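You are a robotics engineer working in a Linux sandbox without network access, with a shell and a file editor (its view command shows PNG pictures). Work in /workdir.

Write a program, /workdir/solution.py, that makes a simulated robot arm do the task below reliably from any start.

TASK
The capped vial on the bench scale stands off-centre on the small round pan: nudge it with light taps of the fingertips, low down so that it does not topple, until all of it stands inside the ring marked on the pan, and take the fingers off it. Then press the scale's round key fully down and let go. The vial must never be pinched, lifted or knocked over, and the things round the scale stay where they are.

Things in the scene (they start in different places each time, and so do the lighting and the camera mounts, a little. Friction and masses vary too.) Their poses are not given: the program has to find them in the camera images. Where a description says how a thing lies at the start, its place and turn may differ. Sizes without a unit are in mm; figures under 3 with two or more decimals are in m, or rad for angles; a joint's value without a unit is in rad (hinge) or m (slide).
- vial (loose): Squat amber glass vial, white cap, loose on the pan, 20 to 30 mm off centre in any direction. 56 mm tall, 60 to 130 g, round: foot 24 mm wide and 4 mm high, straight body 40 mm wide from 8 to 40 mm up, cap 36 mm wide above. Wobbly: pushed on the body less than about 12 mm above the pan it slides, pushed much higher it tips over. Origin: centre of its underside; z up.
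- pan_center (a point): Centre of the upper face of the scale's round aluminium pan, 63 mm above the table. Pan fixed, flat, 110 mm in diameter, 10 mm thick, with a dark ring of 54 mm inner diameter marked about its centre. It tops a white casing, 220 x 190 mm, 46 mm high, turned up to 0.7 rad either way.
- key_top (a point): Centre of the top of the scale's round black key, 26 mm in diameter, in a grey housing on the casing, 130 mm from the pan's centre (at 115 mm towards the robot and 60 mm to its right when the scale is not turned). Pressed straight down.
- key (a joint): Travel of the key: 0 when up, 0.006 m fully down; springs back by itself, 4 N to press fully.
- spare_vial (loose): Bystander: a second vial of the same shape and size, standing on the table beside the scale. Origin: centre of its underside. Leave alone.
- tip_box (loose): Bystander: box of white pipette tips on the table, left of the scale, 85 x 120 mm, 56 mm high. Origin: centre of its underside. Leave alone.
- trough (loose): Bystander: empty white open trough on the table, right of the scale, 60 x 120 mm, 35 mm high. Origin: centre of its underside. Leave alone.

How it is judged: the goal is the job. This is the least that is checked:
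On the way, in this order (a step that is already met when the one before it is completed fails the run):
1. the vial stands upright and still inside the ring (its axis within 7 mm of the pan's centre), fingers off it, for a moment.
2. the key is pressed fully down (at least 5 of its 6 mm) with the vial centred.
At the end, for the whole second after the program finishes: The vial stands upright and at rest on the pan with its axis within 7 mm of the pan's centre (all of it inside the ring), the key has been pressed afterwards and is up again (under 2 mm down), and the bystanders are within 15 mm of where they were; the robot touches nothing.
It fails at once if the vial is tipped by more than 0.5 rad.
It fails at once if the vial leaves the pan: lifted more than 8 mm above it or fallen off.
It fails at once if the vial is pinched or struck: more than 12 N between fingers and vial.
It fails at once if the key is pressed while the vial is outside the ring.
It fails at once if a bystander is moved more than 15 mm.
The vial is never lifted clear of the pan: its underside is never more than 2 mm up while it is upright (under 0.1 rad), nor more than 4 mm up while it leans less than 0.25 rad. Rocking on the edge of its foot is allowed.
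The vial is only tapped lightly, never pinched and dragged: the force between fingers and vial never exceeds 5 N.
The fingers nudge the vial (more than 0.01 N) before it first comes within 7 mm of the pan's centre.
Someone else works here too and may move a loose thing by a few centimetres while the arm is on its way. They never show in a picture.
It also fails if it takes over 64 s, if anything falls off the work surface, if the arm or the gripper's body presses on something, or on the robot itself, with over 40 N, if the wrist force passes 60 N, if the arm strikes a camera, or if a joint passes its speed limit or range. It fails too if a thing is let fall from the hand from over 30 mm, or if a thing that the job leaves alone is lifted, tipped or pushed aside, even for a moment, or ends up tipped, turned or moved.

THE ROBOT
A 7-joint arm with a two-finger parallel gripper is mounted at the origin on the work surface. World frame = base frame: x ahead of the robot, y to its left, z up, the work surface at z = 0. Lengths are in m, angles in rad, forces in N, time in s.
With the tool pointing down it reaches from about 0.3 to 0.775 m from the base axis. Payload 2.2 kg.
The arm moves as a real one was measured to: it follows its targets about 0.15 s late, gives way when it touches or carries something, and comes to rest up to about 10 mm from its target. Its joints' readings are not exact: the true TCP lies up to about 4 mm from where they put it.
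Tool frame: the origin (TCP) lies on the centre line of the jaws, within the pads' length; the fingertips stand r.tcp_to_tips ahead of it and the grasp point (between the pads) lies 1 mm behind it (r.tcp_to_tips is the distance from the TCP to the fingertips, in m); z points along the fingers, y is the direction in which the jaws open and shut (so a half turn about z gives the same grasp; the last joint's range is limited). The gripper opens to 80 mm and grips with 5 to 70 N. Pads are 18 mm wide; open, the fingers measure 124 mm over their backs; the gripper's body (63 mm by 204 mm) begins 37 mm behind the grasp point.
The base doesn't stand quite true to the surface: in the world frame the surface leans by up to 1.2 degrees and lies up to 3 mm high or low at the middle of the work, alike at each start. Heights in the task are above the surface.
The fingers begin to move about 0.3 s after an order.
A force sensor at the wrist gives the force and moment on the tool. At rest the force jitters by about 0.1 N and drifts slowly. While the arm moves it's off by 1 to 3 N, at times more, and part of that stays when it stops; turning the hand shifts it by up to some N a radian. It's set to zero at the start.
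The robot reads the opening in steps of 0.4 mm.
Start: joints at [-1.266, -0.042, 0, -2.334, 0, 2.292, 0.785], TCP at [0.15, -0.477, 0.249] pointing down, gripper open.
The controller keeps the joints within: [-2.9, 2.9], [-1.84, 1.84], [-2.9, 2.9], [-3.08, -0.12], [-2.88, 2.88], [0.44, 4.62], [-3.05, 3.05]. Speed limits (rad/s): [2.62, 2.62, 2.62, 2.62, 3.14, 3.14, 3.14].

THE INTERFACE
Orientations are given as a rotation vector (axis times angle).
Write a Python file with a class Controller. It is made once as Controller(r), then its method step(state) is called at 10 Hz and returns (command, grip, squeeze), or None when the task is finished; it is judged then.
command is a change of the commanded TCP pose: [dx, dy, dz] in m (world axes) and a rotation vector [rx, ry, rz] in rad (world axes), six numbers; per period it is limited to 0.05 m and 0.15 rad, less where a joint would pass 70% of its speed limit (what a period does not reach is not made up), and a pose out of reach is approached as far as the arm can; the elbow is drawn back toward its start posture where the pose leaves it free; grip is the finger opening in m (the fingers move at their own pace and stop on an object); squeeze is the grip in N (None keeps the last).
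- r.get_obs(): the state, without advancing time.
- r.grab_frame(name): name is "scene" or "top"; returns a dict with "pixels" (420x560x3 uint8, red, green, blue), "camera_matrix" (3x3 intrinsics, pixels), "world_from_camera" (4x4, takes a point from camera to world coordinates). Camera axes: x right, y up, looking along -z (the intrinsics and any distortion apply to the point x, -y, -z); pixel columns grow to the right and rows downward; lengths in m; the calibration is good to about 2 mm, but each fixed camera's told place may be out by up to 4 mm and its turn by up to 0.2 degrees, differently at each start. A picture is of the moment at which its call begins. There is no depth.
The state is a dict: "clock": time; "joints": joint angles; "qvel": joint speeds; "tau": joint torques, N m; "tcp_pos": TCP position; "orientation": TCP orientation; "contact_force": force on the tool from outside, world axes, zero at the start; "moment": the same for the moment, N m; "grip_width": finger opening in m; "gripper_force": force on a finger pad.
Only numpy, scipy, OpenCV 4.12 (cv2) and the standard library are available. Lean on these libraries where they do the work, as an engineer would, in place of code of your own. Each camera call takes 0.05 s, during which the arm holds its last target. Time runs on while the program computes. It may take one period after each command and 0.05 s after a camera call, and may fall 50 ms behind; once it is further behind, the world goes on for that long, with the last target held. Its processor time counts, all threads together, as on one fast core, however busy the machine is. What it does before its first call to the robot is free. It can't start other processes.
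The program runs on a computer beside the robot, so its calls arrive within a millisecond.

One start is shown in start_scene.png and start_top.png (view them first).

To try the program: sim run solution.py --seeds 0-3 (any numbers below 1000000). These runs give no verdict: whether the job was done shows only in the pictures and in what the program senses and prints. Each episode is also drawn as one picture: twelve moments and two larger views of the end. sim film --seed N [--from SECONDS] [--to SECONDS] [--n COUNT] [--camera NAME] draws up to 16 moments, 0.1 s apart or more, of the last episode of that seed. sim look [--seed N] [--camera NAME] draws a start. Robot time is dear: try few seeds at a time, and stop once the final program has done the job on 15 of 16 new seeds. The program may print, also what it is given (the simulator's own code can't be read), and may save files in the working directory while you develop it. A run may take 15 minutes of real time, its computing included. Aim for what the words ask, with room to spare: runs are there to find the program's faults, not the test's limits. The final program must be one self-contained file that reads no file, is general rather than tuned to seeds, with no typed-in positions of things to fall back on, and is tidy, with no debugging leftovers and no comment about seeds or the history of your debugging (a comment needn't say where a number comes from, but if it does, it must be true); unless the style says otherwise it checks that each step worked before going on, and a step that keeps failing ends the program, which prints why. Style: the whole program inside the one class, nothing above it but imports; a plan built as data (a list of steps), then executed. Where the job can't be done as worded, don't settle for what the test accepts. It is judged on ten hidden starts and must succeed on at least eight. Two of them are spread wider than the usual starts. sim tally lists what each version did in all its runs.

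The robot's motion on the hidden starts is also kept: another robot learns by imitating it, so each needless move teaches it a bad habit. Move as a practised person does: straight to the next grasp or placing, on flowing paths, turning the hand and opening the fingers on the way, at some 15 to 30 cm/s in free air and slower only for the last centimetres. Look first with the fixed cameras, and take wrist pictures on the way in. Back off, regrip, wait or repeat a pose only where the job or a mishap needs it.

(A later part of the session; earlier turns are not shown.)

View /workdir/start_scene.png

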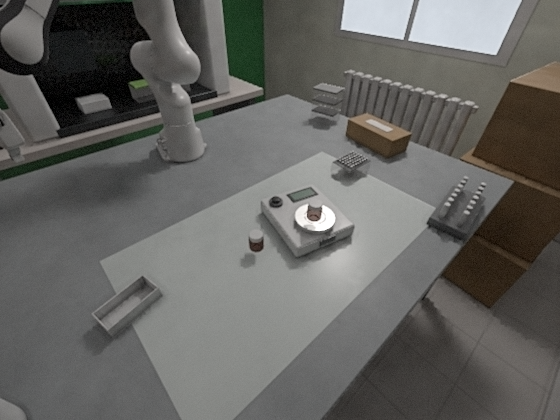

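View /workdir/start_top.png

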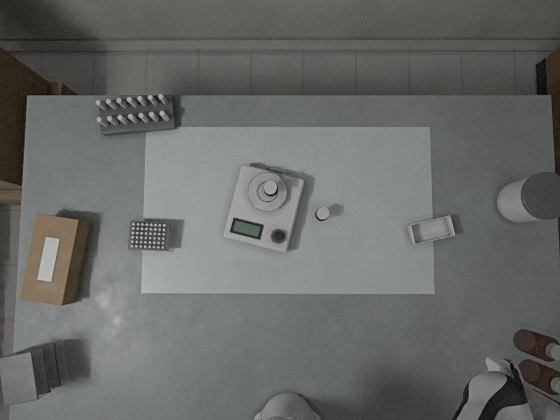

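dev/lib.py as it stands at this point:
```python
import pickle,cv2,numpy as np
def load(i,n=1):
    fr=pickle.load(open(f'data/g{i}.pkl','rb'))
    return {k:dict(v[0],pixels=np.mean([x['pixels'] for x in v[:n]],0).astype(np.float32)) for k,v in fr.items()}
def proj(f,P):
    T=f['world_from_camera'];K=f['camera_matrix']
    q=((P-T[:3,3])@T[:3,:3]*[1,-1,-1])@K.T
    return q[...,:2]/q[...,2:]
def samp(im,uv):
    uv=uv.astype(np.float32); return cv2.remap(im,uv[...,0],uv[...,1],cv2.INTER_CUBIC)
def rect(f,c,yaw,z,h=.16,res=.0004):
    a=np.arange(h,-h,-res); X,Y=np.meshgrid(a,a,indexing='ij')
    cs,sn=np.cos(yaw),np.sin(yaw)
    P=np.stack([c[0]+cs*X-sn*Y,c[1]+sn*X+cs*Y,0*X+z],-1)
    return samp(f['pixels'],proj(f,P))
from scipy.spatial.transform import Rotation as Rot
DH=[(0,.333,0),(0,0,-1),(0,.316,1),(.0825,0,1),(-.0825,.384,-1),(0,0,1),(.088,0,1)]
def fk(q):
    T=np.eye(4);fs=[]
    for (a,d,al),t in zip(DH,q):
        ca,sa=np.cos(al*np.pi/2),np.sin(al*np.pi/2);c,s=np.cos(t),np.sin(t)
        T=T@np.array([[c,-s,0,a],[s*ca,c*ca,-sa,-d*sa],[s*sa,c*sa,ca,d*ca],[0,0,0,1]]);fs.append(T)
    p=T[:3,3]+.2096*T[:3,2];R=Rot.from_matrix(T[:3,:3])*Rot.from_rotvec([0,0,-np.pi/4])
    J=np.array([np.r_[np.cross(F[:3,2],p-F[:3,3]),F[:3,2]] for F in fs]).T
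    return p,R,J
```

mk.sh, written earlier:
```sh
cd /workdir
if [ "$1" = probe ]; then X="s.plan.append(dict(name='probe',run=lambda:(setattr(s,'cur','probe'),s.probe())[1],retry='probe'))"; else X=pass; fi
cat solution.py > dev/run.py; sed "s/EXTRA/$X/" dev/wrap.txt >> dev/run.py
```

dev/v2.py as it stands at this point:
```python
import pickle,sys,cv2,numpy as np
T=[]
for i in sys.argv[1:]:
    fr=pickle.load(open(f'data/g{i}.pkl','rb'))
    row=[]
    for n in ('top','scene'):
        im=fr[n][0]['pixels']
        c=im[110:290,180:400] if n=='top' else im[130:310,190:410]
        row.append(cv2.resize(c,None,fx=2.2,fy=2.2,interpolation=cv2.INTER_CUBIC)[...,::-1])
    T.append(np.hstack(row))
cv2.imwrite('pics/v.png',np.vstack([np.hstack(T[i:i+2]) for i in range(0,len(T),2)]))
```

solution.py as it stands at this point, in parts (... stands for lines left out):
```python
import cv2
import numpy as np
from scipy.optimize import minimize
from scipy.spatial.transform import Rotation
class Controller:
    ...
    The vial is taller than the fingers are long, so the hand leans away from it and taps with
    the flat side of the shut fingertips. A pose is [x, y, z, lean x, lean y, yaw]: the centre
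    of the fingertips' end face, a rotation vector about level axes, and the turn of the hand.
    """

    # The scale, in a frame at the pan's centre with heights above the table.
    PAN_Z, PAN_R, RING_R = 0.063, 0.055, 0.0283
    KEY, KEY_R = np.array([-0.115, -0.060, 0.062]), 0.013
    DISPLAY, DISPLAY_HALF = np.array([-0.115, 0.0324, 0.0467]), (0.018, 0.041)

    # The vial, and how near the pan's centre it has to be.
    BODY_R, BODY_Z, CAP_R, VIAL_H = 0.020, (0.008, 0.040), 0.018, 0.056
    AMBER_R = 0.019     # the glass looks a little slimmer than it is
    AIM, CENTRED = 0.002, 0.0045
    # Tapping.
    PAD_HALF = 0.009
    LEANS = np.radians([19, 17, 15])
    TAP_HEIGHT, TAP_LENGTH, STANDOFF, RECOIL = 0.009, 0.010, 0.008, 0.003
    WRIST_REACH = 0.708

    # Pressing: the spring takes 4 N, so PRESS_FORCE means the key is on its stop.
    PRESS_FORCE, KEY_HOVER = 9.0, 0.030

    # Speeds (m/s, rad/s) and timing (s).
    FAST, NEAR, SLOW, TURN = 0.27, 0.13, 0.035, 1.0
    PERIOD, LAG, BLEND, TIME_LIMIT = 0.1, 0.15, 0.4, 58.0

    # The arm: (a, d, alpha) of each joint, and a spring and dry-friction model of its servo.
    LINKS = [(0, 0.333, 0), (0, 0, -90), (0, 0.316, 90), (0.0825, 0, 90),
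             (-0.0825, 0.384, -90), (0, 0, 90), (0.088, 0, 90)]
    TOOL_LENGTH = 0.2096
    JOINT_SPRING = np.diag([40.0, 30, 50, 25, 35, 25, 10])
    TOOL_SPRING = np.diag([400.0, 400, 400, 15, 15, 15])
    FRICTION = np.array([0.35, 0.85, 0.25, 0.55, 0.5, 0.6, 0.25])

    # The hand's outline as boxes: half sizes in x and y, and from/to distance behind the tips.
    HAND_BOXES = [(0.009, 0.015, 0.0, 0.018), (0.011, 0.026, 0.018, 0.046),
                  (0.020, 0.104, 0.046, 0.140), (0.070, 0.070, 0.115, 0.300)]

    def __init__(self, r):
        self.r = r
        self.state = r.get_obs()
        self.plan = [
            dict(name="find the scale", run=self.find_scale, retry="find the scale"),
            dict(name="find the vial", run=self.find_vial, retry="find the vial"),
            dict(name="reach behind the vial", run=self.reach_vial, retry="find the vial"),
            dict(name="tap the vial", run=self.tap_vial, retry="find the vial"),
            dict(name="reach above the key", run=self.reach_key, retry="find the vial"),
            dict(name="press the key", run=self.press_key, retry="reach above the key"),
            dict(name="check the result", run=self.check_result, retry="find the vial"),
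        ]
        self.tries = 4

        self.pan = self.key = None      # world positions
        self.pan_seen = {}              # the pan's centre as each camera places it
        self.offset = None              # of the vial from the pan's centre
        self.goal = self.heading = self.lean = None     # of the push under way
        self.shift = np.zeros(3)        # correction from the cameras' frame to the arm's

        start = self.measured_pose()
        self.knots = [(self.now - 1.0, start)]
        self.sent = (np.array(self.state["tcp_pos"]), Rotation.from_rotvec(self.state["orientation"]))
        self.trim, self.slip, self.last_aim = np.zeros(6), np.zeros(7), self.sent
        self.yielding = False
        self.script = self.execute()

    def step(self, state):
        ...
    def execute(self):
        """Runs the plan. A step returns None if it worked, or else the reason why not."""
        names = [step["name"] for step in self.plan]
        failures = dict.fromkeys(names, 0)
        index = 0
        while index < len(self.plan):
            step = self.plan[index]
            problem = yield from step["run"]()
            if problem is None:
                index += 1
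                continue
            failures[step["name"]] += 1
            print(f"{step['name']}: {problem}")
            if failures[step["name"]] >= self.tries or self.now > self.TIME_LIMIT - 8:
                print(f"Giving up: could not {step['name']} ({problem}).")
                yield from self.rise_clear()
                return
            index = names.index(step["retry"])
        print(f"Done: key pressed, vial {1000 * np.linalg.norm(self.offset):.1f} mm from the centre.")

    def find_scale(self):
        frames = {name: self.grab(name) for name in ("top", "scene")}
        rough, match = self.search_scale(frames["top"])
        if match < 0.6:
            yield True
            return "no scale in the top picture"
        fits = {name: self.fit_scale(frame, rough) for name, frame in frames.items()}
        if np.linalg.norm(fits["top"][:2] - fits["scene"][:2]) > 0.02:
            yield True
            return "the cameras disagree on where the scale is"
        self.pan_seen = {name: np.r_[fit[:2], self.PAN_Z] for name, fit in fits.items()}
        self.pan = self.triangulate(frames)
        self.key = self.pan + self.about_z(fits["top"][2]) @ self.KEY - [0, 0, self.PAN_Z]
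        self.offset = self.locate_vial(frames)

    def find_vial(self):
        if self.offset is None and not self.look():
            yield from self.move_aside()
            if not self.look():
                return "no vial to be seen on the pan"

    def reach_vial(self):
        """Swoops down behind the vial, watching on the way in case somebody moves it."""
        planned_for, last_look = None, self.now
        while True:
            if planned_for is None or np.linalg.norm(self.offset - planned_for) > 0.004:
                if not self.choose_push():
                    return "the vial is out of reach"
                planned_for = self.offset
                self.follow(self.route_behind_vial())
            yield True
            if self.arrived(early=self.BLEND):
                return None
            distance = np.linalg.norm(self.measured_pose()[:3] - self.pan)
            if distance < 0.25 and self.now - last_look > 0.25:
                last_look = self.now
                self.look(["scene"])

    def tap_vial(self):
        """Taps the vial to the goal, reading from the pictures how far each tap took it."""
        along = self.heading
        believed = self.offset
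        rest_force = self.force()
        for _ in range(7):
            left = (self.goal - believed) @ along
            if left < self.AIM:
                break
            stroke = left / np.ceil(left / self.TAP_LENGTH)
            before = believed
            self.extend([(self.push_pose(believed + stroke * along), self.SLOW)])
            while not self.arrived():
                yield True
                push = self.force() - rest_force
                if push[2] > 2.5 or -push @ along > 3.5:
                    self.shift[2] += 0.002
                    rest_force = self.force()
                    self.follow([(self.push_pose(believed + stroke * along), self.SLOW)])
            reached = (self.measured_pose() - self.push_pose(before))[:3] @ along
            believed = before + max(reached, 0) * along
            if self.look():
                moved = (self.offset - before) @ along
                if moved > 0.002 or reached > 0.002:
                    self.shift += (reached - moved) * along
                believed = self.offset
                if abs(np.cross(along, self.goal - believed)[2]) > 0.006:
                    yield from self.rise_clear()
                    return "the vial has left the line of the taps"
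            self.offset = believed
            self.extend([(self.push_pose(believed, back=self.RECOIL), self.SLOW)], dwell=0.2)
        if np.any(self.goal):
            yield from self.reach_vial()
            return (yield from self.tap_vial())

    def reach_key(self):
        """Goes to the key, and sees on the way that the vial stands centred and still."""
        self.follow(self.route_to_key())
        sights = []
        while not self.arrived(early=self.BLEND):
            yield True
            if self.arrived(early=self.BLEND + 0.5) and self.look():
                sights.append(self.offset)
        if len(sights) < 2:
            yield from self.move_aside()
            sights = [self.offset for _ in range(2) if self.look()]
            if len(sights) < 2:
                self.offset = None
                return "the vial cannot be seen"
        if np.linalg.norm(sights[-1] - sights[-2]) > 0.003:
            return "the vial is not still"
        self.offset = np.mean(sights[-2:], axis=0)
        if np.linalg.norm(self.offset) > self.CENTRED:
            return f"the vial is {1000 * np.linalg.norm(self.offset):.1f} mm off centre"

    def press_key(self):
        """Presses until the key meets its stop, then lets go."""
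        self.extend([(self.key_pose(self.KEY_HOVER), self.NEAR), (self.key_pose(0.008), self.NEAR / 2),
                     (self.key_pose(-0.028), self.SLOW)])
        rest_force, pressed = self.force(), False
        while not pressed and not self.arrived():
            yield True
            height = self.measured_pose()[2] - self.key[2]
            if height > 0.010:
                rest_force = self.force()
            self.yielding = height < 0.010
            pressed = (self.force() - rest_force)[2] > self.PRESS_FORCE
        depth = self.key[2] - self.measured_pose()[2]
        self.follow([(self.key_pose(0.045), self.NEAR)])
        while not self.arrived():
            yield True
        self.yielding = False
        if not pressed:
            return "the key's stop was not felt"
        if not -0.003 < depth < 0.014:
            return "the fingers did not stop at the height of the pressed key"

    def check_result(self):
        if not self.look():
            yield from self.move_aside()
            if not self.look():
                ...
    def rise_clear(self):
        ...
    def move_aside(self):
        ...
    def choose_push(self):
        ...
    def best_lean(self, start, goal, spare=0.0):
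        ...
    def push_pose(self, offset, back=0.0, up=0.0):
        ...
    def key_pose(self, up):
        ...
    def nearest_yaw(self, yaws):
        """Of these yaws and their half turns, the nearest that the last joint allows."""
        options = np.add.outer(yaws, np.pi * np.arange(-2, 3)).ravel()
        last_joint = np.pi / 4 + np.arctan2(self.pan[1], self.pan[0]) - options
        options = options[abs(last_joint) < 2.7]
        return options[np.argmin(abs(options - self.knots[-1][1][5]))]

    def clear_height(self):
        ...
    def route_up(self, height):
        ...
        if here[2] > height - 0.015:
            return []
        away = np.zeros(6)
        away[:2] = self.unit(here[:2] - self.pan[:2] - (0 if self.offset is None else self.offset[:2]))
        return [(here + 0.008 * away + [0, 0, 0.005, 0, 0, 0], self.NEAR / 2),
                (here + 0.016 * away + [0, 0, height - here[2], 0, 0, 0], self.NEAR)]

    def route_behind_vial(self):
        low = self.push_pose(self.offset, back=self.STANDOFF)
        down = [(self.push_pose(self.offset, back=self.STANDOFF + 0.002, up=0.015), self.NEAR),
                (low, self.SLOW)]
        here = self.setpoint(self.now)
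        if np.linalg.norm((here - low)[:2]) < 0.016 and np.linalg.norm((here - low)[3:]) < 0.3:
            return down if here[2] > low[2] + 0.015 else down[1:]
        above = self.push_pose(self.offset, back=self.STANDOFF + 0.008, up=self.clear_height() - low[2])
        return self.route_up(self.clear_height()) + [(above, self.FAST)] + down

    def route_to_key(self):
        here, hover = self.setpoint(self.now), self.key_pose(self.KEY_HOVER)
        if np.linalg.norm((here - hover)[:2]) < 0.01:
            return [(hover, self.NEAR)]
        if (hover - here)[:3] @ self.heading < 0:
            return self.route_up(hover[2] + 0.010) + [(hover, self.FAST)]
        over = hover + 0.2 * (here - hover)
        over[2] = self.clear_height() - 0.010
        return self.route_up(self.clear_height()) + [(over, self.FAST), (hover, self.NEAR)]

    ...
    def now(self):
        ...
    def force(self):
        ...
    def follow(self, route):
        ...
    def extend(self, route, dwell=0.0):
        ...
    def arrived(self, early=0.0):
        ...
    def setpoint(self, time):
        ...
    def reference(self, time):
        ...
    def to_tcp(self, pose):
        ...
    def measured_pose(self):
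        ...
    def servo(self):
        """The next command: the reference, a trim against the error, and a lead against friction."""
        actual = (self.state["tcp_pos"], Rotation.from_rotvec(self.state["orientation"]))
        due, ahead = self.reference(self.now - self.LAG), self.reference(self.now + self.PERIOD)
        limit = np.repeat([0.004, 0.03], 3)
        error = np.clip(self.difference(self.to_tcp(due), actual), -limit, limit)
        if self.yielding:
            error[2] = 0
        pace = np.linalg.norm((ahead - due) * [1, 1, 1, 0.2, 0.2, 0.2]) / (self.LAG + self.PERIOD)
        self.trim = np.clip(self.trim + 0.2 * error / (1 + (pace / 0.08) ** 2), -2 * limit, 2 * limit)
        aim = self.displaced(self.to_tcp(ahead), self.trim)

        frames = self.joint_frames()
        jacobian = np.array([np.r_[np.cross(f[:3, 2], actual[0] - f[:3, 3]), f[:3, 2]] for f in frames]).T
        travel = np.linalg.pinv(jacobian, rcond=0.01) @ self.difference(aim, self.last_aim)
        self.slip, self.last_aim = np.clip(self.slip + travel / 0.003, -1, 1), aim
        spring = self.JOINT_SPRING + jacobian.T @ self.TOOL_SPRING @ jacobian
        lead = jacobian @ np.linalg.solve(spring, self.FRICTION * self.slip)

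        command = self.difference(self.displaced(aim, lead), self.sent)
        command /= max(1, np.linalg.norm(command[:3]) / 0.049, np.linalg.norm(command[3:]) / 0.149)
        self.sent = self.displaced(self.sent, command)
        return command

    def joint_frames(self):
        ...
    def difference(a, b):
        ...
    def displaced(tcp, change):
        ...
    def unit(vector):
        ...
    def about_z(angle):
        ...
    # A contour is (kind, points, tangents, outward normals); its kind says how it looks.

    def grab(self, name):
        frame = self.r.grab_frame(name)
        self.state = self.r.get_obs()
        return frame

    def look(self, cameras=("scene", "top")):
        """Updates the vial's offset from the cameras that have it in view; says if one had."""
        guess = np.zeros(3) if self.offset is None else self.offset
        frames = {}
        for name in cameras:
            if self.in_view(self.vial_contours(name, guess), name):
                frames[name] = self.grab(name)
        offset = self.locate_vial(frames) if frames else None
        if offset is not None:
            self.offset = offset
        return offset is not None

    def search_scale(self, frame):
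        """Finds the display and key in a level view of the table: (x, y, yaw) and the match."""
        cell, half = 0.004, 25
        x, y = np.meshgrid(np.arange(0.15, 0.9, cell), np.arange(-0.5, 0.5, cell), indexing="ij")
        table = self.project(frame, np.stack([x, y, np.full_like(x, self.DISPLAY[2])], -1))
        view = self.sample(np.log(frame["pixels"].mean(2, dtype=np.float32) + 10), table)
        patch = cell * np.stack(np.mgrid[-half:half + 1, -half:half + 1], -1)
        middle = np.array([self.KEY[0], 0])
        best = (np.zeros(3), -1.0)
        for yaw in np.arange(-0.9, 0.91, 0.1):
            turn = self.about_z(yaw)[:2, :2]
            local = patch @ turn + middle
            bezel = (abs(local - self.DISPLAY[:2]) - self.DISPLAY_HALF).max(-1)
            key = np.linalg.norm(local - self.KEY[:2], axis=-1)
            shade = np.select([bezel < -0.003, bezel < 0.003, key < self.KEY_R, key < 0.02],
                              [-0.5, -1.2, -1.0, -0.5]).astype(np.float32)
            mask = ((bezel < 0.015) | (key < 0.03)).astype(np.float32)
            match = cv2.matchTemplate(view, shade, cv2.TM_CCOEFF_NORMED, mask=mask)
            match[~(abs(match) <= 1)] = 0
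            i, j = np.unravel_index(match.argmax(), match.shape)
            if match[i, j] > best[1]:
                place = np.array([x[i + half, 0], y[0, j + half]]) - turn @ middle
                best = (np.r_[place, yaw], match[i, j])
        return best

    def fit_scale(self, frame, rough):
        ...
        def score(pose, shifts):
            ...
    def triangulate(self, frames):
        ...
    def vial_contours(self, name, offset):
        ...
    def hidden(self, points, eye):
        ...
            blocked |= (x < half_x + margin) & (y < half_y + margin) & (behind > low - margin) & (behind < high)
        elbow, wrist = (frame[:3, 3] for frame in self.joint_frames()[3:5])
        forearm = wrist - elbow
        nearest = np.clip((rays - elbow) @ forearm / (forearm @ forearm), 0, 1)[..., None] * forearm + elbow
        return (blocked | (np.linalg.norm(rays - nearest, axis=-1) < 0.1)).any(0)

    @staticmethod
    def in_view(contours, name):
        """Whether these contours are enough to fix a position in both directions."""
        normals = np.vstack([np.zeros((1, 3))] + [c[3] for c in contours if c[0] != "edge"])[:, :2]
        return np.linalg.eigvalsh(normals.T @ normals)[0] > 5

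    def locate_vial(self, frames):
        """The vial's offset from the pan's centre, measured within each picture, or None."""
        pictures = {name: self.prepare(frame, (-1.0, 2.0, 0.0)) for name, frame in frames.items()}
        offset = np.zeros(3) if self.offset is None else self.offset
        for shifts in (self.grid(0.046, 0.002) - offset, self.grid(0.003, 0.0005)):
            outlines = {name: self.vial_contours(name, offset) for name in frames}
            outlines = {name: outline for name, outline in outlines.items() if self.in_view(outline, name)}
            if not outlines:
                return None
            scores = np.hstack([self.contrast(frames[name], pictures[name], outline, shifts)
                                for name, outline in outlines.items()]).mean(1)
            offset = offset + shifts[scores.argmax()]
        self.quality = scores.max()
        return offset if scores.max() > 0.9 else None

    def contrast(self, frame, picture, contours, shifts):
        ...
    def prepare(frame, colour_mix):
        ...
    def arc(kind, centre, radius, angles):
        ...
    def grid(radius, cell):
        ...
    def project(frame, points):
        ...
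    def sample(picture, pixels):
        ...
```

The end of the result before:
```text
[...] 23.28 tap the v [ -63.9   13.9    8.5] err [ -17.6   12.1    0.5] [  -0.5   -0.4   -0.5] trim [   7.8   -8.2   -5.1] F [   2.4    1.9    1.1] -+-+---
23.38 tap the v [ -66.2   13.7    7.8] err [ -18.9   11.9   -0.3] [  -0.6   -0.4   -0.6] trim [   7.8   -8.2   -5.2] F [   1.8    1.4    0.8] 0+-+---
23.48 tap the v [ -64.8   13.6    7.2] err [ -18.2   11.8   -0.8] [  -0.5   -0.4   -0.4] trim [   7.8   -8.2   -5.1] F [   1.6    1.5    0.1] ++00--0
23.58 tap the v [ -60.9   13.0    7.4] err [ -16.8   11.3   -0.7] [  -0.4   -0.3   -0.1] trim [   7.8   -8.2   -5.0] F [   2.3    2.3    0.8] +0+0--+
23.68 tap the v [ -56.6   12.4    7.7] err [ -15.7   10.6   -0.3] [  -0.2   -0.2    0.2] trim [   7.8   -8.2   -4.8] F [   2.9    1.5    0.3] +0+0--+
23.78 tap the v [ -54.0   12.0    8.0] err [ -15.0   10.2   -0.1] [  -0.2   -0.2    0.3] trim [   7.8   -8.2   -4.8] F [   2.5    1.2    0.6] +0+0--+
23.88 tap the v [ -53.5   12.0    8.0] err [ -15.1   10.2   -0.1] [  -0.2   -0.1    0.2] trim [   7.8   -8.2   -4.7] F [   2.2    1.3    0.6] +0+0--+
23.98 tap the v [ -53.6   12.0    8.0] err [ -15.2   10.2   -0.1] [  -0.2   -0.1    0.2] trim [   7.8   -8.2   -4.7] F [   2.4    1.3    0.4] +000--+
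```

```bash
cd /workdir; python3 - <<'E'
import sys;sys.path.insert(0,'dev')
from lib import *
np.set_printoptions(linewidth=220,formatter={'float':lambda x:'%6.1f'%x})
d=pickle.load(open('data/r543_12.pkl','rb'))
for l in d['log'][:56]:
    print('%5.2f'%l['clock'],(l['pose'][:3]-d['pan'])*1000,np.degrees(l['pose'][3:]),'err',(l['pose']-l['due'])[:3]*1000,np.degrees((l['pose']-l['due'])[3:]),'q',np.round(l['joints'],2).tolist(),np.round(l['qvel'],1).tolist())
E
```

```text
 0.00 [-393.5 -488.5  177.3] [   0.1    0.0  -72.5] err [   0.0    0.0   -0.0] [  -0.0   -0.0    0.0] q [-1.27, -0.04, 0.0, -2.34, 0.0, 2.29, 0.79] [-0.0, -0.0, 0.0, 0.0, 0.0, 0.0, 0.0]
 0.38 [-393.5 -488.5  177.3] [   0.1    0.0  -72.5] err [  -1.1   -1.4    0.2] [   0.0   -0.0    0.1] q [-1.27, -0.04, 0.0, -2.34, 0.0, 2.29, 0.79] [-0.0, 0.0, -0.0, -0.0, -0.0, 0.0, -0.0]
 0.48 [-393.1 -487.8  176.8] [   0.2    0.1  -72.5] err [  -7.4   -9.8    1.3] [   0.4   -0.1    0.6] q [-1.27, -0.04, 0.0, -2.34, 0.0, 2.29, 0.79] [0.0, -0.0, 0.0, -0.1, 0.0, 0.0, 0.1]
 0.58 [-379.6 -473.5  170.7] [   0.7    0.3  -73.3] err [  -7.4  -13.7   -1.8] [   1.6    0.1    0.8] q [-1.25, -0.05, 0.02, -2.37, 0.0, 2.3, 0.84] [0.3, -0.2, 0.4, -0.5, -0.0, 0.2, 0.8]
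 0.68 [-349.8 -443.5  162.6] [   0.6    0.7  -74.1] err [   6.5   -5.1   -6.4] [   2.2    0.3    1.2] q [-1.22, -0.09, 0.07, -2.43, -0.0, 2.33, 0.93] [0.4, -0.4, 0.5, -0.6, -0.0, 0.3, 1.0]
 0.78 [-325.9 -414.0  158.7] [  -0.2    1.1  -75.0] err [  14.4    2.9   -6.6] [   2.1    0.6    1.5] q [-1.18, -0.13, 0.11, -2.49, -0.01, 2.36, 1.03] [0.3, -0.4, 0.4, -0.6, -0.1, 0.3, 0.9]
 0.88 [-312.4 -390.4  157.3] [  -1.3    1.4  -76.3] err [  11.9    5.0   -4.5] [   1.8    0.6    1.4] q [-1.15, -0.17, 0.14, -2.55, -0.01, 2.38, 1.11] [0.2, -0.4, 0.3, -0.5, -0.0, 0.2, 0.8]
 0.98 [-301.3 -369.5  155.3] [  -2.3    1.5  -77.6] err [   7.1    4.5   -2.9] [   1.5    0.6    1.2] q [-1.13, -0.21, 0.17, -2.59, -0.01, 2.4, 1.19] [0.2, -0.3, 0.3, -0.4, 0.0, 0.2, 0.8]
 1.08 [-287.5 -348.1  152.0] [  -3.2    1.6  -78.8] err [   4.9    4.4   -2.6] [   1.3    0.6    1.2] q [-1.11, -0.24, 0.21, -2.63, -0.01, 2.43, 1.27] [0.3, -0.2, 0.4, -0.3, 0.0, 0.2, 0.9]
 1.18 [-271.7 -325.9  148.2] [  -4.0    1.7  -80.0] err [   4.7    5.1   -2.9] [   1.2    0.5    1.2] q [-1.08, -0.25, 0.25, -2.66, -0.01, 2.45, 1.36] [0.3, -0.2, 0.4, -0.3, -0.0, 0.2, 0.9]
 1.28 [-255.8 -303.7  144.4] [  -4.8    1.8  -81.2] err [   4.6    5.8   -3.0] [   1.1    0.4    1.2] q [-1.05, -0.27, 0.29, -2.69, -0.01, 2.46, 1.45] [0.3, -0.1, 0.4, -0.2, -0.0, 0.2, 0.9]
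 1.38 [-240.4 -281.7  141.0] [  -5.6    1.9  -82.4] err [   4.1    6.3   -2.9] [   1.1    0.3    1.1] q [-1.02, -0.28, 0.33, -2.7, -0.01, 2.48, 1.54] [0.3, -0.1, 0.4, -0.1, 0.0, 0.1, 0.9]
 1.48 [-225.2 -259.7  137.8] [  -6.3    1.9  -83.7] err [   3.3    6.8   -2.5] [   1.2    0.2    1.0] q [-0.99, -0.28, 0.37, -2.71, -0.01, 2.49, 1.64] [0.3, -0.0, 0.4, -0.1, -0.0, 0.1, 1.0]
 1.58 [-210.6 -237.9  135.1] [  -7.1    2.0  -85.0] err [   2.0    7.2   -1.6] [   1.1    0.1    1.0] q [-0.96, -0.28, 0.42, -2.72, -0.02, 2.5, 1.73] [0.3, 0.0, 0.5, -0.0, -0.1, 0.0, 1.0]
 1.68 [-197.3 -216.7  133.3] [  -8.3    2.2  -86.1] err [  -0.7    6.8    0.2] [   0.6    0.2    1.0] q [-0.94, -0.28, 0.47, -2.72, -0.04, 2.5, 1.84] [0.2, 0.0, 0.5, -0.0, -0.2, 0.0, 1.1]
 1.78 [-184.5 -196.1  130.3] [  -9.6    2.5  -87.1] err [  -3.9    6.0    0.8] [   0.0    0.3    1.2] q [-0.92, -0.27, 0.52, -2.71, -0.07, 2.5, 1.95] [0.2, 0.2, 0.5, 0.1, -0.3, 0.0, 1.1]
 1.88 [-169.1 -175.9  127.2] [ -10.7    2.6  -88.1] err [  -4.4    4.7    1.3] [  -0.3    0.2    1.4] q [-0.9, -0.25, 0.57, -2.69, -0.1, 2.5, 2.06] [0.2, 0.3, 0.4, 0.2, -0.4, 0.0, 1.1]
 1.98 [-151.9 -155.4  124.2] [ -11.5    2.4  -89.3] err [  -3.2    3.7    1.8] [  -0.4   -0.2    1.4] q [-0.88, -0.21, 0.61, -2.67, -0.15, 2.5, 2.18] [0.2, 0.4, 0.4, 0.3, -0.4, 0.0, 1.2]
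 2.08 [-134.7 -133.8  120.7] [ -12.1    2.0  -90.4] err [  -2.0    3.8    1.9] [  -0.2   -0.7    1.5] q [-0.86, -0.17, 0.64, -2.63, -0.19, 2.5, 2.29] [0.2, 0.4, 0.3, 0.4, -0.5, -0.1, 1.2]
 2.23 [-113.2 -103.1  116.1] [ -12.7    2.2  -92.0] err [  -4.4    2.3    2.6] [   0.3   -0.7    1.6] q [-0.82, -0.1, 0.68, -2.58, -0.26, 2.47, 2.46] [0.2, 0.4, 0.2, 0.4, -0.4, -0.2, 0.9]
 2.33 [ -99.4  -85.2  113.9] [ -13.4    2.3  -93.3] err [  -6.6   -1.2    4.1] [   0.3   -0.8    1.6] q [-0.8, -0.05, 0.7, -2.53, -0.32, 2.45, 2.57] [0.4, 0.6, 0.2, 0.5, -0.7, -0.3, 1.3]
 2.43 [ -82.1  -59.5  111.6] [ -14.1    2.3  -94.5] err [  -5.2    3.0    5.3] [   0.3   -1.0    1.6] q [-0.75, 0.01, 0.71, -2.48, -0.39, 2.41, 2.7] [0.5, 0.7, 0.1, 0.6, -0.6, -0.4, 1.3]
 2.58 [ -59.9  -25.3  106.8] [ -14.7    2.6  -96.2] err [  -7.0    4.9    5.9] [   0.8   -0.9    1.6] q [-0.67, 0.1, 0.71, -2.39, -0.47, 2.35, 2.86] [0.4, 0.6, -0.1, 0.5, -0.4, -0.4, 0.8]
 2.68 [ -45.3   -8.1  104.1] [ -15.1    2.7  -97.6] err [  -8.3    0.6    6.8] [   1.2   -1.0    1.4] q [-0.62, 0.16, 0.7, -2.32, -0.51, 2.31, 2.94] [0.8, 0.6, -0.3, 0.7, -0.4, -0.4, 0.8]
 2.78 [ -30.1   10.2   99.3] [ -15.0    3.0  -98.9] err [  -9.1   -2.5    5.6] [   2.0   -0.9    1.3] q [-0.5, 0.22, 0.62, -2.26, -0.52, 2.28, 3.0] [1.4, 0.5, -1.1, 0.6, -0.0, -0.2, 0.4]
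 2.93 [ -16.0   22.8   86.1] [ -15.9    3.8  -99.7] err [ -17.8  -20.5   -1.5] [   2.1   -0.3    2.1] q [-0.28, 0.28, 0.43, -2.19, -0.51, 2.27, 3.03] [1.3, 0.3, -1.2, 0.3, 0.1, -0.0, 0.1]
 3.03 [ -11.6   28.0   78.3] [ -16.5    4.4 -100.3] err [ -22.4  -27.1   -1.8] [   2.0    0.2    2.3] q [-0.15, 0.3, 0.3, -2.17, -0.48, 2.27, 3.04] [1.4, 0.2, -1.3, 0.2, 0.3, 0.0, -0.0]
 3.13 [ -10.1   31.5   69.1] [ -17.1    5.0 -100.7] err [ -22.9  -25.7    0.6] [   1.4    0.8    2.1] q [-0.02, 0.32, 0.18, -2.15, -0.46, 2.27, 3.04] [1.1, 0.2, -1.0, 0.1, 0.2, 0.2, -0.0]
 3.28 [  -8.8   32.1   54.9] [ -17.9    4.9 -100.9] err [ -21.4  -23.5    5.8] [   0.6    0.7    1.8] q [0.1, 0.35, 0.06, -2.15, -0.44, 2.31, 3.04] [0.6, 0.0, -0.6, 0.1, 0.1, 0.1, 0.0]
 3.38 [  -6.6   31.6   54.2] [ -18.2    4.4 -101.3] err [ -18.9  -22.9   17.9] [   0.3    0.2    1.4] q [0.15, 0.35, 0.01, -2.15, -0.43, 2.32, 3.04] [0.5, 0.0, -0.5, -0.0, 0.1, 0.2, 0.0]
 3.48 [  -7.8   30.9   46.4] [ -18.2    4.2 -101.6] err [ -19.9  -22.5   21.0] [   0.3    0.0    1.1] q [0.2, 0.36, -0.04, -2.16, -0.42, 2.35, 3.04] [0.4, 0.3, -0.4, -0.1, 0.1, 0.3, -0.0]
 3.63 [ -12.8   26.7   18.5] [ -18.2    5.0 -101.5] err [ -24.7  -25.8    2.0] [   0.3    0.8    1.2] q [0.23, 0.42, -0.09, -2.16, -0.41, 2.4, 3.04] [0.1, 0.3, -0.2, 0.0, 0.0, 0.3, -0.0]
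 3.73 [ -11.8   25.8   10.2] [ -18.2    4.9 -101.6] err [ -23.5  -26.2   -2.8] [   0.4    0.7    1.1] q [0.25, 0.44, -0.11, -2.16, -0.4, 2.42, 3.04] [0.1, 0.1, -0.2, 0.1, 0.1, 0.1, -0.0]
 3.83 [  -8.9   26.9    9.5] [ -18.2    4.6 -101.9] err [ -20.6  -25.3   -0.7] [   0.4    0.5    0.8] q [0.26, 0.44, -0.12, -2.15, -0.39, 2.42, 3.04] [0.2, 0.0, -0.1, 0.1, 0.1, 0.0, 0.0]
 3.98 [  -2.9   34.2   14.3] [ -17.9    3.9 -102.3] err [ -14.8  -22.3    1.8] [   0.6   -0.3    0.4] q [0.29, 0.44, -0.14, -2.14, -0.37, 2.42, 3.04] [0.2, -0.0, -0.1, 0.1, 0.1, -0.0, 0.0]
 4.08 [  -0.2   39.1   19.9] [ -17.7    3.7 -102.6] err [ -12.3  -20.6   -0.9] [   0.8   -0.5    0.1] q [0.3, 0.44, -0.14, -2.13, -0.36, 2.41, 3.04] [0.1, -0.1, -0.0, 0.1, 0.1, -0.2, 0.0]
 4.23 [   2.4   43.3   36.6] [ -17.7    3.6 -103.2] err [  -9.7  -20.1    0.1] [   0.9   -0.6   -0.4] q [0.31, 0.41, -0.14, -2.12, -0.35, 2.38, 3.04] [0.0, -0.2, -0.0, -0.0, 0.0, -0.2, -0.0]
 4.33 [   1.9   46.3   46.3] [ -17.6    3.6 -103.4] err [  -9.9  -21.1    2.6] [   0.9   -0.5   -0.7] q [0.32, 0.39, -0.14, -2.12, -0.34, 2.35, 3.04] [0.1, -0.2, -0.0, 0.0, 0.1, -0.2, 0.0]
 4.43 [   1.1   51.3   55.7] [ -17.6    3.7 -103.4] err [ -10.3  -19.9    3.6] [   0.9   -0.5   -0.6] q [0.33, 0.37, -0.14, -2.12, -0.34, 2.33, 3.04] [0.1, -0.2, 0.0, 0.0, 0.0, -0.2, -0.0]
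 4.58 [   1.1   56.1   71.7] [ -17.7    3.7 -103.1] err [  -9.9  -18.9    1.4] [   0.8   -0.5   -0.4] q [0.34, 0.34, -0.14, -2.12, -0.33, 2.29, 3.03] [0.0, -0.2, -0.0, 0.0, 0.1, -0.2, -0.1]
 4.68 [   1.3   55.4   81.0] [ -17.4    4.0 -101.9] err [ -10.1  -19.9    0.4] [   0.7   -0.4   -0.2] q [0.34, 0.32, -0.14, -2.11, -0.32, 2.27, 2.99] [-0.0, -0.2, -0.0, 0.1, 0.2, -0.2, -0.6]
 4.78 [   2.9   51.1   88.9] [ -16.4    4.5  -99.1] err [ -10.7  -19.5    3.5] [   0.3   -0.4   -0.6] q [0.33, 0.31, -0.14, -2.1, -0.29, 2.26, 2.91] [-0.2, -0.1, 0.0, 0.1, 0.3, -0.1, -1.0]
 4.93 [   6.0   35.1   91.2] [ -14.0    5.5  -93.4] err [ -12.8  -22.7    5.2] [  -0.5   -0.7   -2.5] q [0.29, 0.31, -0.14, -2.1, -0.24, 2.26, 2.74] [-0.3, -0.0, 0.0, 0.0, 0.3, -0.0, -1.1]
 5.03 [   7.5   24.9   90.8] [ -12.1    6.2  -88.5] err [ -14.8  -23.9    4.8] [  -0.8   -0.8   -2.8] q [0.25, 0.31, -0.14, -2.09, -0.2, 2.26, 2.6] [-0.4, 0.1, 0.1, 0.1, 0.5, 0.0, -1.6]
 5.13 [  12.0   14.5   89.9] [  -9.8    6.8  -83.0] err [ -13.8  -25.4    3.9] [  -0.7   -1.1   -2.5] q [0.21, 0.32, -0.12, -2.08, -0.16, 2.26, 2.44] [-0.5, 0.1, 0.2, 0.2, 0.4, -0.0, -1.6]
 5.28 [  18.6    0.2   87.0] [  -6.8    8.0  -76.0] err [ -12.5  -26.4    1.0] [  -1.1   -1.3   -3.3] q [0.14, 0.34, -0.09, -2.05, -0.1, 2.24, 2.24] [-0.4, 0.1, 0.2, 0.2, 0.3, -0.2, -1.1]
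 5.38 [  20.4   -6.4   86.7] [  -5.1    9.4  -71.0] err [ -14.3  -24.0    0.7] [  -1.6   -0.7   -3.6] q [0.11, 0.36, -0.08, -2.02, -0.07, 2.21, 2.11] [-0.4, 0.1, 0.2, 0.3, 0.4, -0.4, -1.5]
 5.48 [  23.6  -15.6   88.3] [  -3.0   10.7  -65.6] err [ -14.6  -24.3    2.3] [  -1.7   -0.3   -3.4] q [0.06, 0.37, -0.06, -1.99, -0.04, 2.17, 1.96] [-0.4, 0.2, 0.2, 0.3, 0.3, -0.4, -1.5]
 5.63 [  28.9  -31.0   89.1] [   0.2   12.1  -58.7] err [ -14.7  -26.3    3.1] [  -1.9   -0.2   -4.3] q [-0.0, 0.4, -0.03, -1.94, 0.01, 2.12, 1.76] [-0.4, 0.2, 0.2, 0.3, 0.2, -0.2, -1.1]
 5.73 [  31.3  -37.7   88.4] [   2.1   13.0  -53.6] err [ -15.8  -24.1    2.4] [  -2.3   -0.2   -4.4] q [-0.04, 0.42, -0.01, -1.91, 0.03, 2.1, 1.64] [-0.4, 0.2, 0.2, 0.3, 0.3, -0.3, -1.4]
 5.83 [  34.7  -46.7   88.1] [   4.2   13.9  -47.9] err [ -15.9  -24.2    2.1] [  -2.3   -0.1   -3.9] q [-0.08, 0.44, 0.0, -1.87, 0.06, 2.06, 1.5] [-0.4, 0.2, 0.2, 0.4, 0.3, -0.4, -1.4]
 5.98 [  39.8  -60.5   85.8] [   7.2   14.9  -40.9] err [ -15.5  -26.0    1.7] [  -2.4   -0.3   -3.9] q [-0.14, 0.48, 0.03, -1.82, 0.09, 2.02, 1.33] [-0.3, 0.2, 0.2, 0.2, 0.1, -0.1, -0.8]
 6.08 [  41.6  -63.0   78.7] [   8.5   15.2  -37.6] err [ -14.7  -25.1    2.0] [  -2.1   -0.4   -2.9] q [-0.16, 0.5, 0.04, -1.81, 0.11, 2.02, 1.26] [-0.2, 0.2, 0.1, 0.1, 0.1, -0.0, -0.6]
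 6.18 [  38.4  -61.1   65.5] [   9.3   16.1  -35.6] err [ -17.2  -23.1    0.8] [  -1.4    0.5   -1.2] q [-0.17, 0.52, 0.05, -1.8, 0.11, 2.02, 1.22] [-0.0, 0.3, 0.1, -0.0, 0.0, 0.1, -0.3]
 6.33 [  36.8  -57.1   44.9] [   9.7   16.7  -34.3] err [ -17.3  -20.1   -0.4] [  -1.0    1.1    0.0] q [-0.17, 0.56, 0.06, -1.8, 0.12, 2.04, 1.2] [0.0, 0.2, 0.0, 0.0, 0.0, 0.2, -0.1]
 6.43 [  36.8  -55.8   34.2] [   9.7   16.7  -34.0] err [ -16.4  -19.4    1.5] [  -1.0    1.0    0.3] q [-0.17, 0.58, 0.06, -1.81, 0.12, 2.06, 1.19] [0.0, 0.2, 0.0, -0.0, 0.0, 0.2, -0.0]
```

```bash
cd /workdir; cat > dev/sid.py <<'E'
import sys
from lib import *
from scipy.optimize import least_squares
np.set_printoptions(precision=3,suppress=True,linewidth=200)
def getlog(n):
    if n=='e1':
        log=pickle.load(open('data/e1.pkl','rb'))[0]
        return [dict(l,sent=(m['p'],m['R'])) for l,m in zip(log[1:],log[:-1])]
    return pickle.load(open(f'data/r{n}.pkl','rb'))['log']
q0=np.array([-1.266,-.042,0,-2.334,0,2.292,.785])
def recon(log,k):
    q=q0.copy();out=[]
    for l in log:
        for it in range(3):
            p,R,J=fk(q);e=np.r_[l['sent'][0]-p,(Rot.from_rotvec(l['sent'][1])*R.inv()).as_rotvec()];Jp=np.linalg.pinv(J)
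            q=q+Jp@e+(np.eye(7)-Jp@J)@(q0-q)*k*(it==0)
        out.append(q)
    return np.array(out)
if __name__=='__main__':
  for n in ['e1','651_-71']:
    log=getlog(n);Q=np.array([l['joints'] for l in log])
    for k in (.02,.03,.04,.05,.06,.08,.1,.15,.2): print(n,k,np.abs(recon(log,k)-Q)[:,[0,2]].mean(0), (recon(log,k)-Q)[[30,60,100,140,160],2])
E
python3 dev/sid.py
```

```text
e1 0.02 [0.408 0.398] [0.171 0.317 0.423 0.761 0.533]
e1 0.03 [0.402 0.394] [0.168 0.303 0.406 0.768 0.54 ]
e1 0.04 [0.399 0.392] [0.165 0.292 0.396 0.78  0.547]
e1 0.05 [0.398 0.391] [0.164 0.283 0.39  0.792 0.551]
e1 0.06 [0.397 0.391] [0.162 0.275 0.387 0.803 0.553]
e1 0.08 [0.396 0.39 ] [0.16  0.261 0.384 0.818 0.553]
e1 0.1 [0.396 0.39 ] [0.159 0.25  0.384 0.827 0.55 ]
e1 0.15 [0.395 0.389] [0.159 0.231 0.385 0.838 0.542]
e1 0.2 [0.395 0.389] [0.16  0.218 0.386 0.841 0.537]
Traceback (most recent call last):
  File "/workdir/dev/sid.py", line 22, in <module>
    for k in (.02,.03,.04,.05,.06,.08,.1,.15,.2): print(n,k,np.abs(recon(log,k)-Q)[:,[0,2]].mean(0), (recon(log,k)-Q)[[30,60,100,140,160],2])
                                                                                                     ~~~~~~~~~~~~~~~~^^^^^^^^^^^^^^^^^^^^^^^
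IndexError: index 160 is out of bounds for axis 0 with size 157
```

```bash
cd /workdir; python3 - <<'E'
s=open('solution.py').read()
def rep(a,b):
    global s
    assert s.count(a)==1,a
    s=s.replace(a,b)
def block(a,b,new):
    global s
    i=s.index(a);j=s.index(b,i);s=s[:i]+new+s[j:]
rep("FAST, NEAR, SLOW, TURN = 0.27, 0.13, 0.035, 1.0","FAST, NEAR, SLOW, TURN = 0.27, 0.13, 0.030, 1.1")
rep("0.1, 0.15, 0.4, 58.0","0.1, 0.14, 0.4, 50.0")
rep("self.TIME_LIMIT - 8","self.TIME_LIMIT")
rep("[0.35, 0.85, 0.25, 0.55, 0.5, 0.6, 0.25]","[0.2, 0.85, 0.15, 0.55, 0.6, 0.6, 0.25]")
rep("PRESS_FORCE, KEY_HOVER = 9.0","PRESS_FORCE, KEY_HOVER = 8.0")
rep("abs(last_joint) < 2.7","abs(last_joint) < 2.2")
rep("        self.offset = self.locate_vial(frames)\n","        self.offset = self.locate_vial(frames)\n        self.state = self.r.get_obs()\n")
rep("        self.yielding = False\n        self.script","        self.yielding, self.stray = False, 0.0\n        self.script")
block("    def reach_vial","    def press_key",'''    def reach_vial(self):
        """Swoops down behind the vial, watching on the way in case somebody moves it."""
        planned_for, last_look, rest_force = None, self.now, self.force()
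        while True:
            if planned_for is None or np.linalg.norm(self.offset - planned_for) > 0.004:
                if not self.choose_push():
                    return "the vial is out of reach"
                planned_for = self.offset
                self.follow(self.route_behind_vial())
            yield True
            tips = self.measured_pose()[:3]
            if tips[2] > self.clear_height() - 0.015:
                rest_force = 0.7 * rest_force + 0.3 * self.force()
            blocked = tips[2] < self.clear_height() - 0.020 and (self.force() - rest_force)[2] > 6
            if blocked or self.stray > 0.020:
                yield from self.rise_clear()
                self.offset = None
                return "the fingers met something" if blocked else "the arm strayed from its route"
            if self.arrived(early=self.BLEND + self.LAG):
                return None
            if np.linalg.norm(tips - self.pan) < 0.25 and self.now - last_look > 0.25:
                last_look = self.now
                self.look()

    def tap_vial(self):
        """Taps the vial to the goal, reading from the pictures how far each tap took it."""
        along, believed = self.heading, self.offset
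        for _ in range(7):
            left = (self.goal - believed) @ along
            if left < self.AIM:
                break
            reached = yield from self.tap(believed, left / np.ceil(left / self.TAP_LENGTH))
            if reached is None:
                yield from self.rise_clear()
                self.offset = None
                return "the fingers are held up"
            self.offset = believed + max(reached, 0) * along
            if self.look():
                moved = (self.offset - believed) @ along
                if moved > 0.002 or reached > 0.002:
                    self.shift += (reached - moved) * along
                if abs(np.cross(along, self.offset - believed)[2]) > 0.006:
                    return "the vial has left the line of the taps"
            believed = believed + ((self.offset - believed) @ along) * along
            if (self.goal - believed) @ along >= self.AIM:
                self.extend([(self.push_pose(believed, back=self.RECOIL), self.SLOW)], dwell=0.15)
        else:
            return "the vial does not move"
        if np.any(self.goal):
            return (yield from self.reach_vial()) or (yield from self.tap_vial())

    def tap(self, start, stroke):
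        """One tap on a vial at start. Returns how far the fingers got past it, or None if blocked."""
        target = start + stroke * self.heading
        self.extend([(self.push_pose(target), self.SLOW)])
        rest_force, reached, lifts = self.force(), -np.inf, 0
        while not self.arrived(early=self.PERIOD):
            yield True
            reached = max(reached, (self.measured_pose() - self.push_pose(start))[:3] @ self.heading)
            push = self.force() - rest_force
            if push[2] > 3 or -push @ self.heading > 3.5:   # brushing the pan: go a little higher
                lifts += 1
                if lifts > 2:
                    return None
                self.shift[2] += 0.0015
                rest_force = self.force()
                self.follow([(self.push_pose(target), self.SLOW)])
        return reached

    def reach_key(self):
        """Goes to the key, and sees on the way that the vial stands centred and still."""
        self.follow(self.route_to_key())
        sights, last_look = [], self.now
        while not self.arrived(early=self.BLEND + self.LAG):
            yield True
            if self.arrived(early=self.BLEND + 0.6) and self.now - last_look > 0.15 and self.look():
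                sights.append(self.offset)
                last_look = self.now
        if len(sights) < 2:
            sights += [self.offset for _ in range(2 - len(sights)) if self.look()]
        if len(sights) < 2:
            yield from self.move_aside()
            sights = [self.offset for _ in range(2) if self.look()]
            if len(sights) < 2:
                self.offset = None
                return "the vial cannot be seen"
        if np.linalg.norm(sights[-1] - sights[-2]) > 0.003:
            return "the vial is not still"
        self.offset = np.mean(sights[-2:], axis=0)
        if np.linalg.norm(self.offset) > self.CENTRED:
            return f"the vial is {1000 * np.linalg.norm(self.offset):.1f} mm off centre"

''')
rep('''        self.extend([(self.key_pose(self.KEY_HOVER), self.NEAR), (self.key_pose(0.008), self.NEAR / 2),
                     (self.key_pose(-0.028), self.SLOW)])''','''        self.extend([(self.key_pose(self.KEY_HOVER), self.FAST), (self.key_pose(0.008), self.NEAR),
                     (self.key_pose(-0.025), self.SLOW)])''')
rep("[-0.115, -0.060, 0.062]","[-0.115, -0.060, 0.065]")
block("    def route_behind_vial","    def route_to_key",'''    def route_behind_vial(self):
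        low = self.push_pose(self.offset, back=self.STANDOFF)
        down = [(self.push_pose(self.offset, back=self.STANDOFF + 0.004, up=0.010), self.NEAR),
                (low, self.SLOW)]
        here = self.setpoint(self.now)
        if np.linalg.norm((here - low)[:2]) < 0.02 and np.linalg.norm((here - low)[3:]) < 0.3:
            return down if here[2] > low[2] + 0.010 else down[1:]
        above = self.push_pose(self.offset, back=self.STANDOFF + 0.014, up=self.clear_height() - low[2])
        above[3:5] *= 0.7
        return self.route_up(self.clear_height()) + [(above, self.FAST)] + down

''')
rep('''        limit = np.repeat([0.004, 0.03], 3)
        error = np.clip(self.difference(self.to_tcp(due), actual), -limit, limit)
        if self.yielding:
            error[2] = 0
''','''        error = self.difference(self.to_tcp(due), actual)
        self.stray = np.linalg.norm(error[:2])
        if self.yielding:
            error[:] = 0
''')
rep("        self.trim = np.clip(self.trim + 0.2 * error / (1 + (pace / 0.08) ** 2), -2 * limit, 2 * limit)\n",
"        limit = np.repeat([0.04, 0.1], 3)\n        self.trim = np.clip(self.trim + 0.17 * error / (1 + (pace / 0.08) ** 2), -limit, limit)\n")
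block("    def look(self","    def search_scale",'''    def look(self):
        """Updates the vial's offset from the first camera that has it in view; says if one had."""
        guess = np.zeros(3) if self.offset is None else self.offset
        for name in ("scene", "top"):
            if self.in_view(self.vial_contours(name, guess)):
                offset = self.locate_vial({name: self.grab(name)})
                if offset is not None:
                    self.offset = offset
                    return True
        return False

''')
rep("def in_view(contours, name)","def in_view(contours)")
rep("self.in_view(outline, name)","self.in_view(outline)")
rep("scores.max() > 0.9","scores.max() > 1.4")
open('solution.py','w').write(s)
w=open('dev/wrap.txt').read()
w=w.replace("        # touch the pan","""        s.follow([(s.key_pose(.008),s.NEAR),(s.key_pose(-.02),.007)]); out=[]; f0=s.force()
        while not s.arrived() and (s.force()-f0)[2]<8 and SLOWKEY:
            yield True
            h=s.measured_pose()[2]; s.yielding=h<.07; out.append('%.1f:%.1f'%(h*1000,(s.force()-f0)[2]))
        print(*out[8:]); s.yielding=False
        # touch the pan""").replace("import pickle","import pickle\nSLOWKEY=True")
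open('dev/wrap.txt','w').write(w)
E
sh dev/mk.sh probe; sim run dev/run.py --seeds 1-3
```

```text
seed 1: ran (21.26 s, 0.16 s of it while the program computed)
  peaks (forces smoothed over 0.04 s; joint_speed as a share of its limit): {'wrist_N': 17.12, 'joint_speed': 0.39}
  printed:
    0.1 find the scale ['top', 'scene'] [ 3.5 15.5] 2.5 shift [0. 0. 0.]
    2.2 reach behind the vial ['scene'] [ 3. 18.] 3.36 shift [0. 0. 0.]
    2.6 reach behind the vial ['scene'] [ 3. 18.] 3.36 shift [0. 0. 0.]
    2.9 reach behind the vial ['scene'] [ 3.5 17.5] 3.35 shift [0. 0. 0.]
    3.3 reach behind the vial ['scene'] [ 3. 18.] 3.33 shift [0. 0. 0.]
    3.6 reach behind the vial ['scene'] [ 3.5 18. ] 3.28 shift [0. 0. 0.]
    4.9 tap the vial ['scene'] [ 3.5 13.5] 2.78 shift [0. 0. 0.]
    5.9 tap the vial ['scene'] [2.5 6. ] 2.93 shift [-1.4 -6.2  0. ]
    7.0 tap the vial ['scene'] [ 2. -2.] 2.96 shift [-1.5 -6.6  0. ]
    8.2 reach above the key ['scene'] [ 0.  -1.5] 3.42 shift [-1.5 -6.5  0. ]
    8.5 reach above the key ['scene'] [-0.5 -1. ] 3.43 shift [-1.5 -6.5  0. ]
    8.7 reach above the key ['scene'] [ 0.  -1.5] 3.44 shift [-1.5 -6.5  0. ]
    11.0 check the result ['scene'] [ 0.  -1.5] 3.44 shift [-1.5 -6.5  0. ]
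    67.6:0.3 68.0:-0.0 68.0:-0.1 67.8:-0.3 67.3:-0.1 66.7:0.7 66.4:1.1 66.2:1.1 65.7:1.6 65.2:1.9 64.6:1.8 64.2:2.3 63.7:2.3 63.2:2.5 62.8:2.6 62.3:3.0 61.8:3.1 61.3:3.6 60.8:3.5 60.6:6.0 60.6:5.7 60.6:6.1 60.6:6.5 60.5:7.7 60.5:8.4
    PAN z by touch 63.3 at [0.554 0.044] F [-2.1  0.1  4.2]
    Done: key pressed, vial 1.5 mm from the centre.
    tag 543_12 T 20.0 lean 19.0
seed 2: ran (19.88 s, 0.13 s of it while the program computed)
  peaks (forces smoothed over 0.04 s; joint_speed as a share of its limit): {'wrist_N': 16.01, 'joint_speed': 0.33}
  printed:
    0.1 find the scale ['top', 'scene'] [-23.   3.] 2.58 shift [0. 0. 0.]
    2.6 reach behind the vial ['scene'] [-22.5   3.5] 2.91 shift [0. 0. 0.]
    2.9 reach behind the vial ['scene'] [-22.5   3.5] 2.88 shift [0. 0. 0.]
    3.3 reach behind the vial ['scene'] [-22.5   3.5] 2.85 shift [0. 0. 0.]
    3.6 reach behind the vial ['scene'] [-22.5   3.5] 2.78 shift [0. 0. 0.]
    4.8 tap the vial ['scene'] [-12.5   1. ] 2.53 shift [0. 0. 0.]
    5.8 tap the vial ['scene'] [-7.  -0.5] 2.38 shift [-0.5  0.1  0. ]
    7.0 tap the vial ['scene'] [-0.5 -1.5] 2.42 shift [-0.5  0.1  0. ]
    7.3 reach above the key ['scene'] [ 0. -1.] 2.55 shift [-0.4  0.   0. ]
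    7.6 reach above the key ['scene'] [-0.5 -0.5] 2.57 shift [-0.4  0.   0. ]
    7.8 reach above the key ['scene'] [-0.5 -0.5] 2.77 shift [-0.4  0.   0. ]
    10.1 check the result ['scene'] [-0.5 -1. ] 2.77 shift [-0.4  0.   0. ]
    67.7:0.2 68.1:0.1 68.0:0.0 67.7:0.3 67.0:0.5 66.7:1.2 66.6:0.8 66.2:1.2 65.6:1.9 65.1:1.9 64.6:2.3 64.2:2.5 63.7:2.5 63.2:2.9 62.7:3.0 62.3:3.2 61.8:3.2 61.3:3.8 60.9:3.9 60.8:5.8 60.8:5.6 60.8:6.2 60.7:6.9 60.7:7.6 60.7:8.5
    PAN z by touch 64.1 at [0.641 0.007] F [-3.  -0.5  4.1]
    Done: key pressed, vial 1.1 mm from the centre.
    tag 676_3 T 18.6 lean 19.0
seed 3: ran (18.38 s, 0.18 s of it while the program computed)
  peaks (forces smoothed over 0.04 s; joint_speed as a share of its limit): {'wrist_N': 18.35, 'joint_speed': 0.35}
  printed:
    0.1 find the scale ['top', 'scene'] [-12.5  -1. ] 2.24 shift [0. 0. 0.]
    2.4 reach behind the vial ['scene'] [-12.   -0.5] 2.43 shift [0. 0. 0.]
    2.8 reach behind the vial ['scene'] [-11.   -1.5] 2.42 shift [0. 0. 0.]
    3.1 reach behind the vial ['scene'] [-12.   -0.5] 2.35 shift [0. 0. 0.]
    3.5 reach behind the vial ['scene'] [-11.   -1.5] 2.35 shift [0. 0. 0.]
    4.6 tap the vial ['scene'] [-3.5 -1. ] 1.86 shift [0. 0. 0.]
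    5.6 tap the vial ['scene'] [ 0.  -0.5] 1.82 shift [0.3 0.  0. ]
    5.9 reach above the key ['scene'] [ 0.5 -1. ] 1.78 shift [-0. -0.  0.]
    6.2 reach above the key ['scene'] [ 1.  -0.5] 1.97 shift [-0. -0.  0.]
    6.4 reach above the key ['scene'] [0.  0.5] 2.23 shift [-0. -0.  0.]
    8.7 check the result ['scene'] [0. 1.] 2.31 shift [-0. -0.  0.]
    67.8:0.6 68.4:0.1 68.2:0.1 67.6:0.3 66.9:1.0 66.7:1.0 66.5:1.4 66.1:1.8 65.5:1.8 65.0:1.9 64.5:2.2 64.0:2.2 63.6:2.5 63.1:2.7 62.6:3.1 62.1:3.0 61.6:3.6 61.1:3.5 60.9:6.1 60.9:6.2 60.8:6.4 60.8:6.7 60.8:7.4 60.8:8.5
    PAN z by touch 63.5 at [ 0.595 -0.003] F [-3.1 -0.2  4.8]
    Done: key pressed, vial 1.0 mm from the centre.
    tag 629_0 T 17.1 lean 19.0
seed 1 drawn, picture: /workdir/pics/film_16_1.png
seed 2 drawn, picture: /workdir/pics/film_16_2.png
seed 3 drawn, picture: /workdir/pics/film_16_3.png
3 run
```

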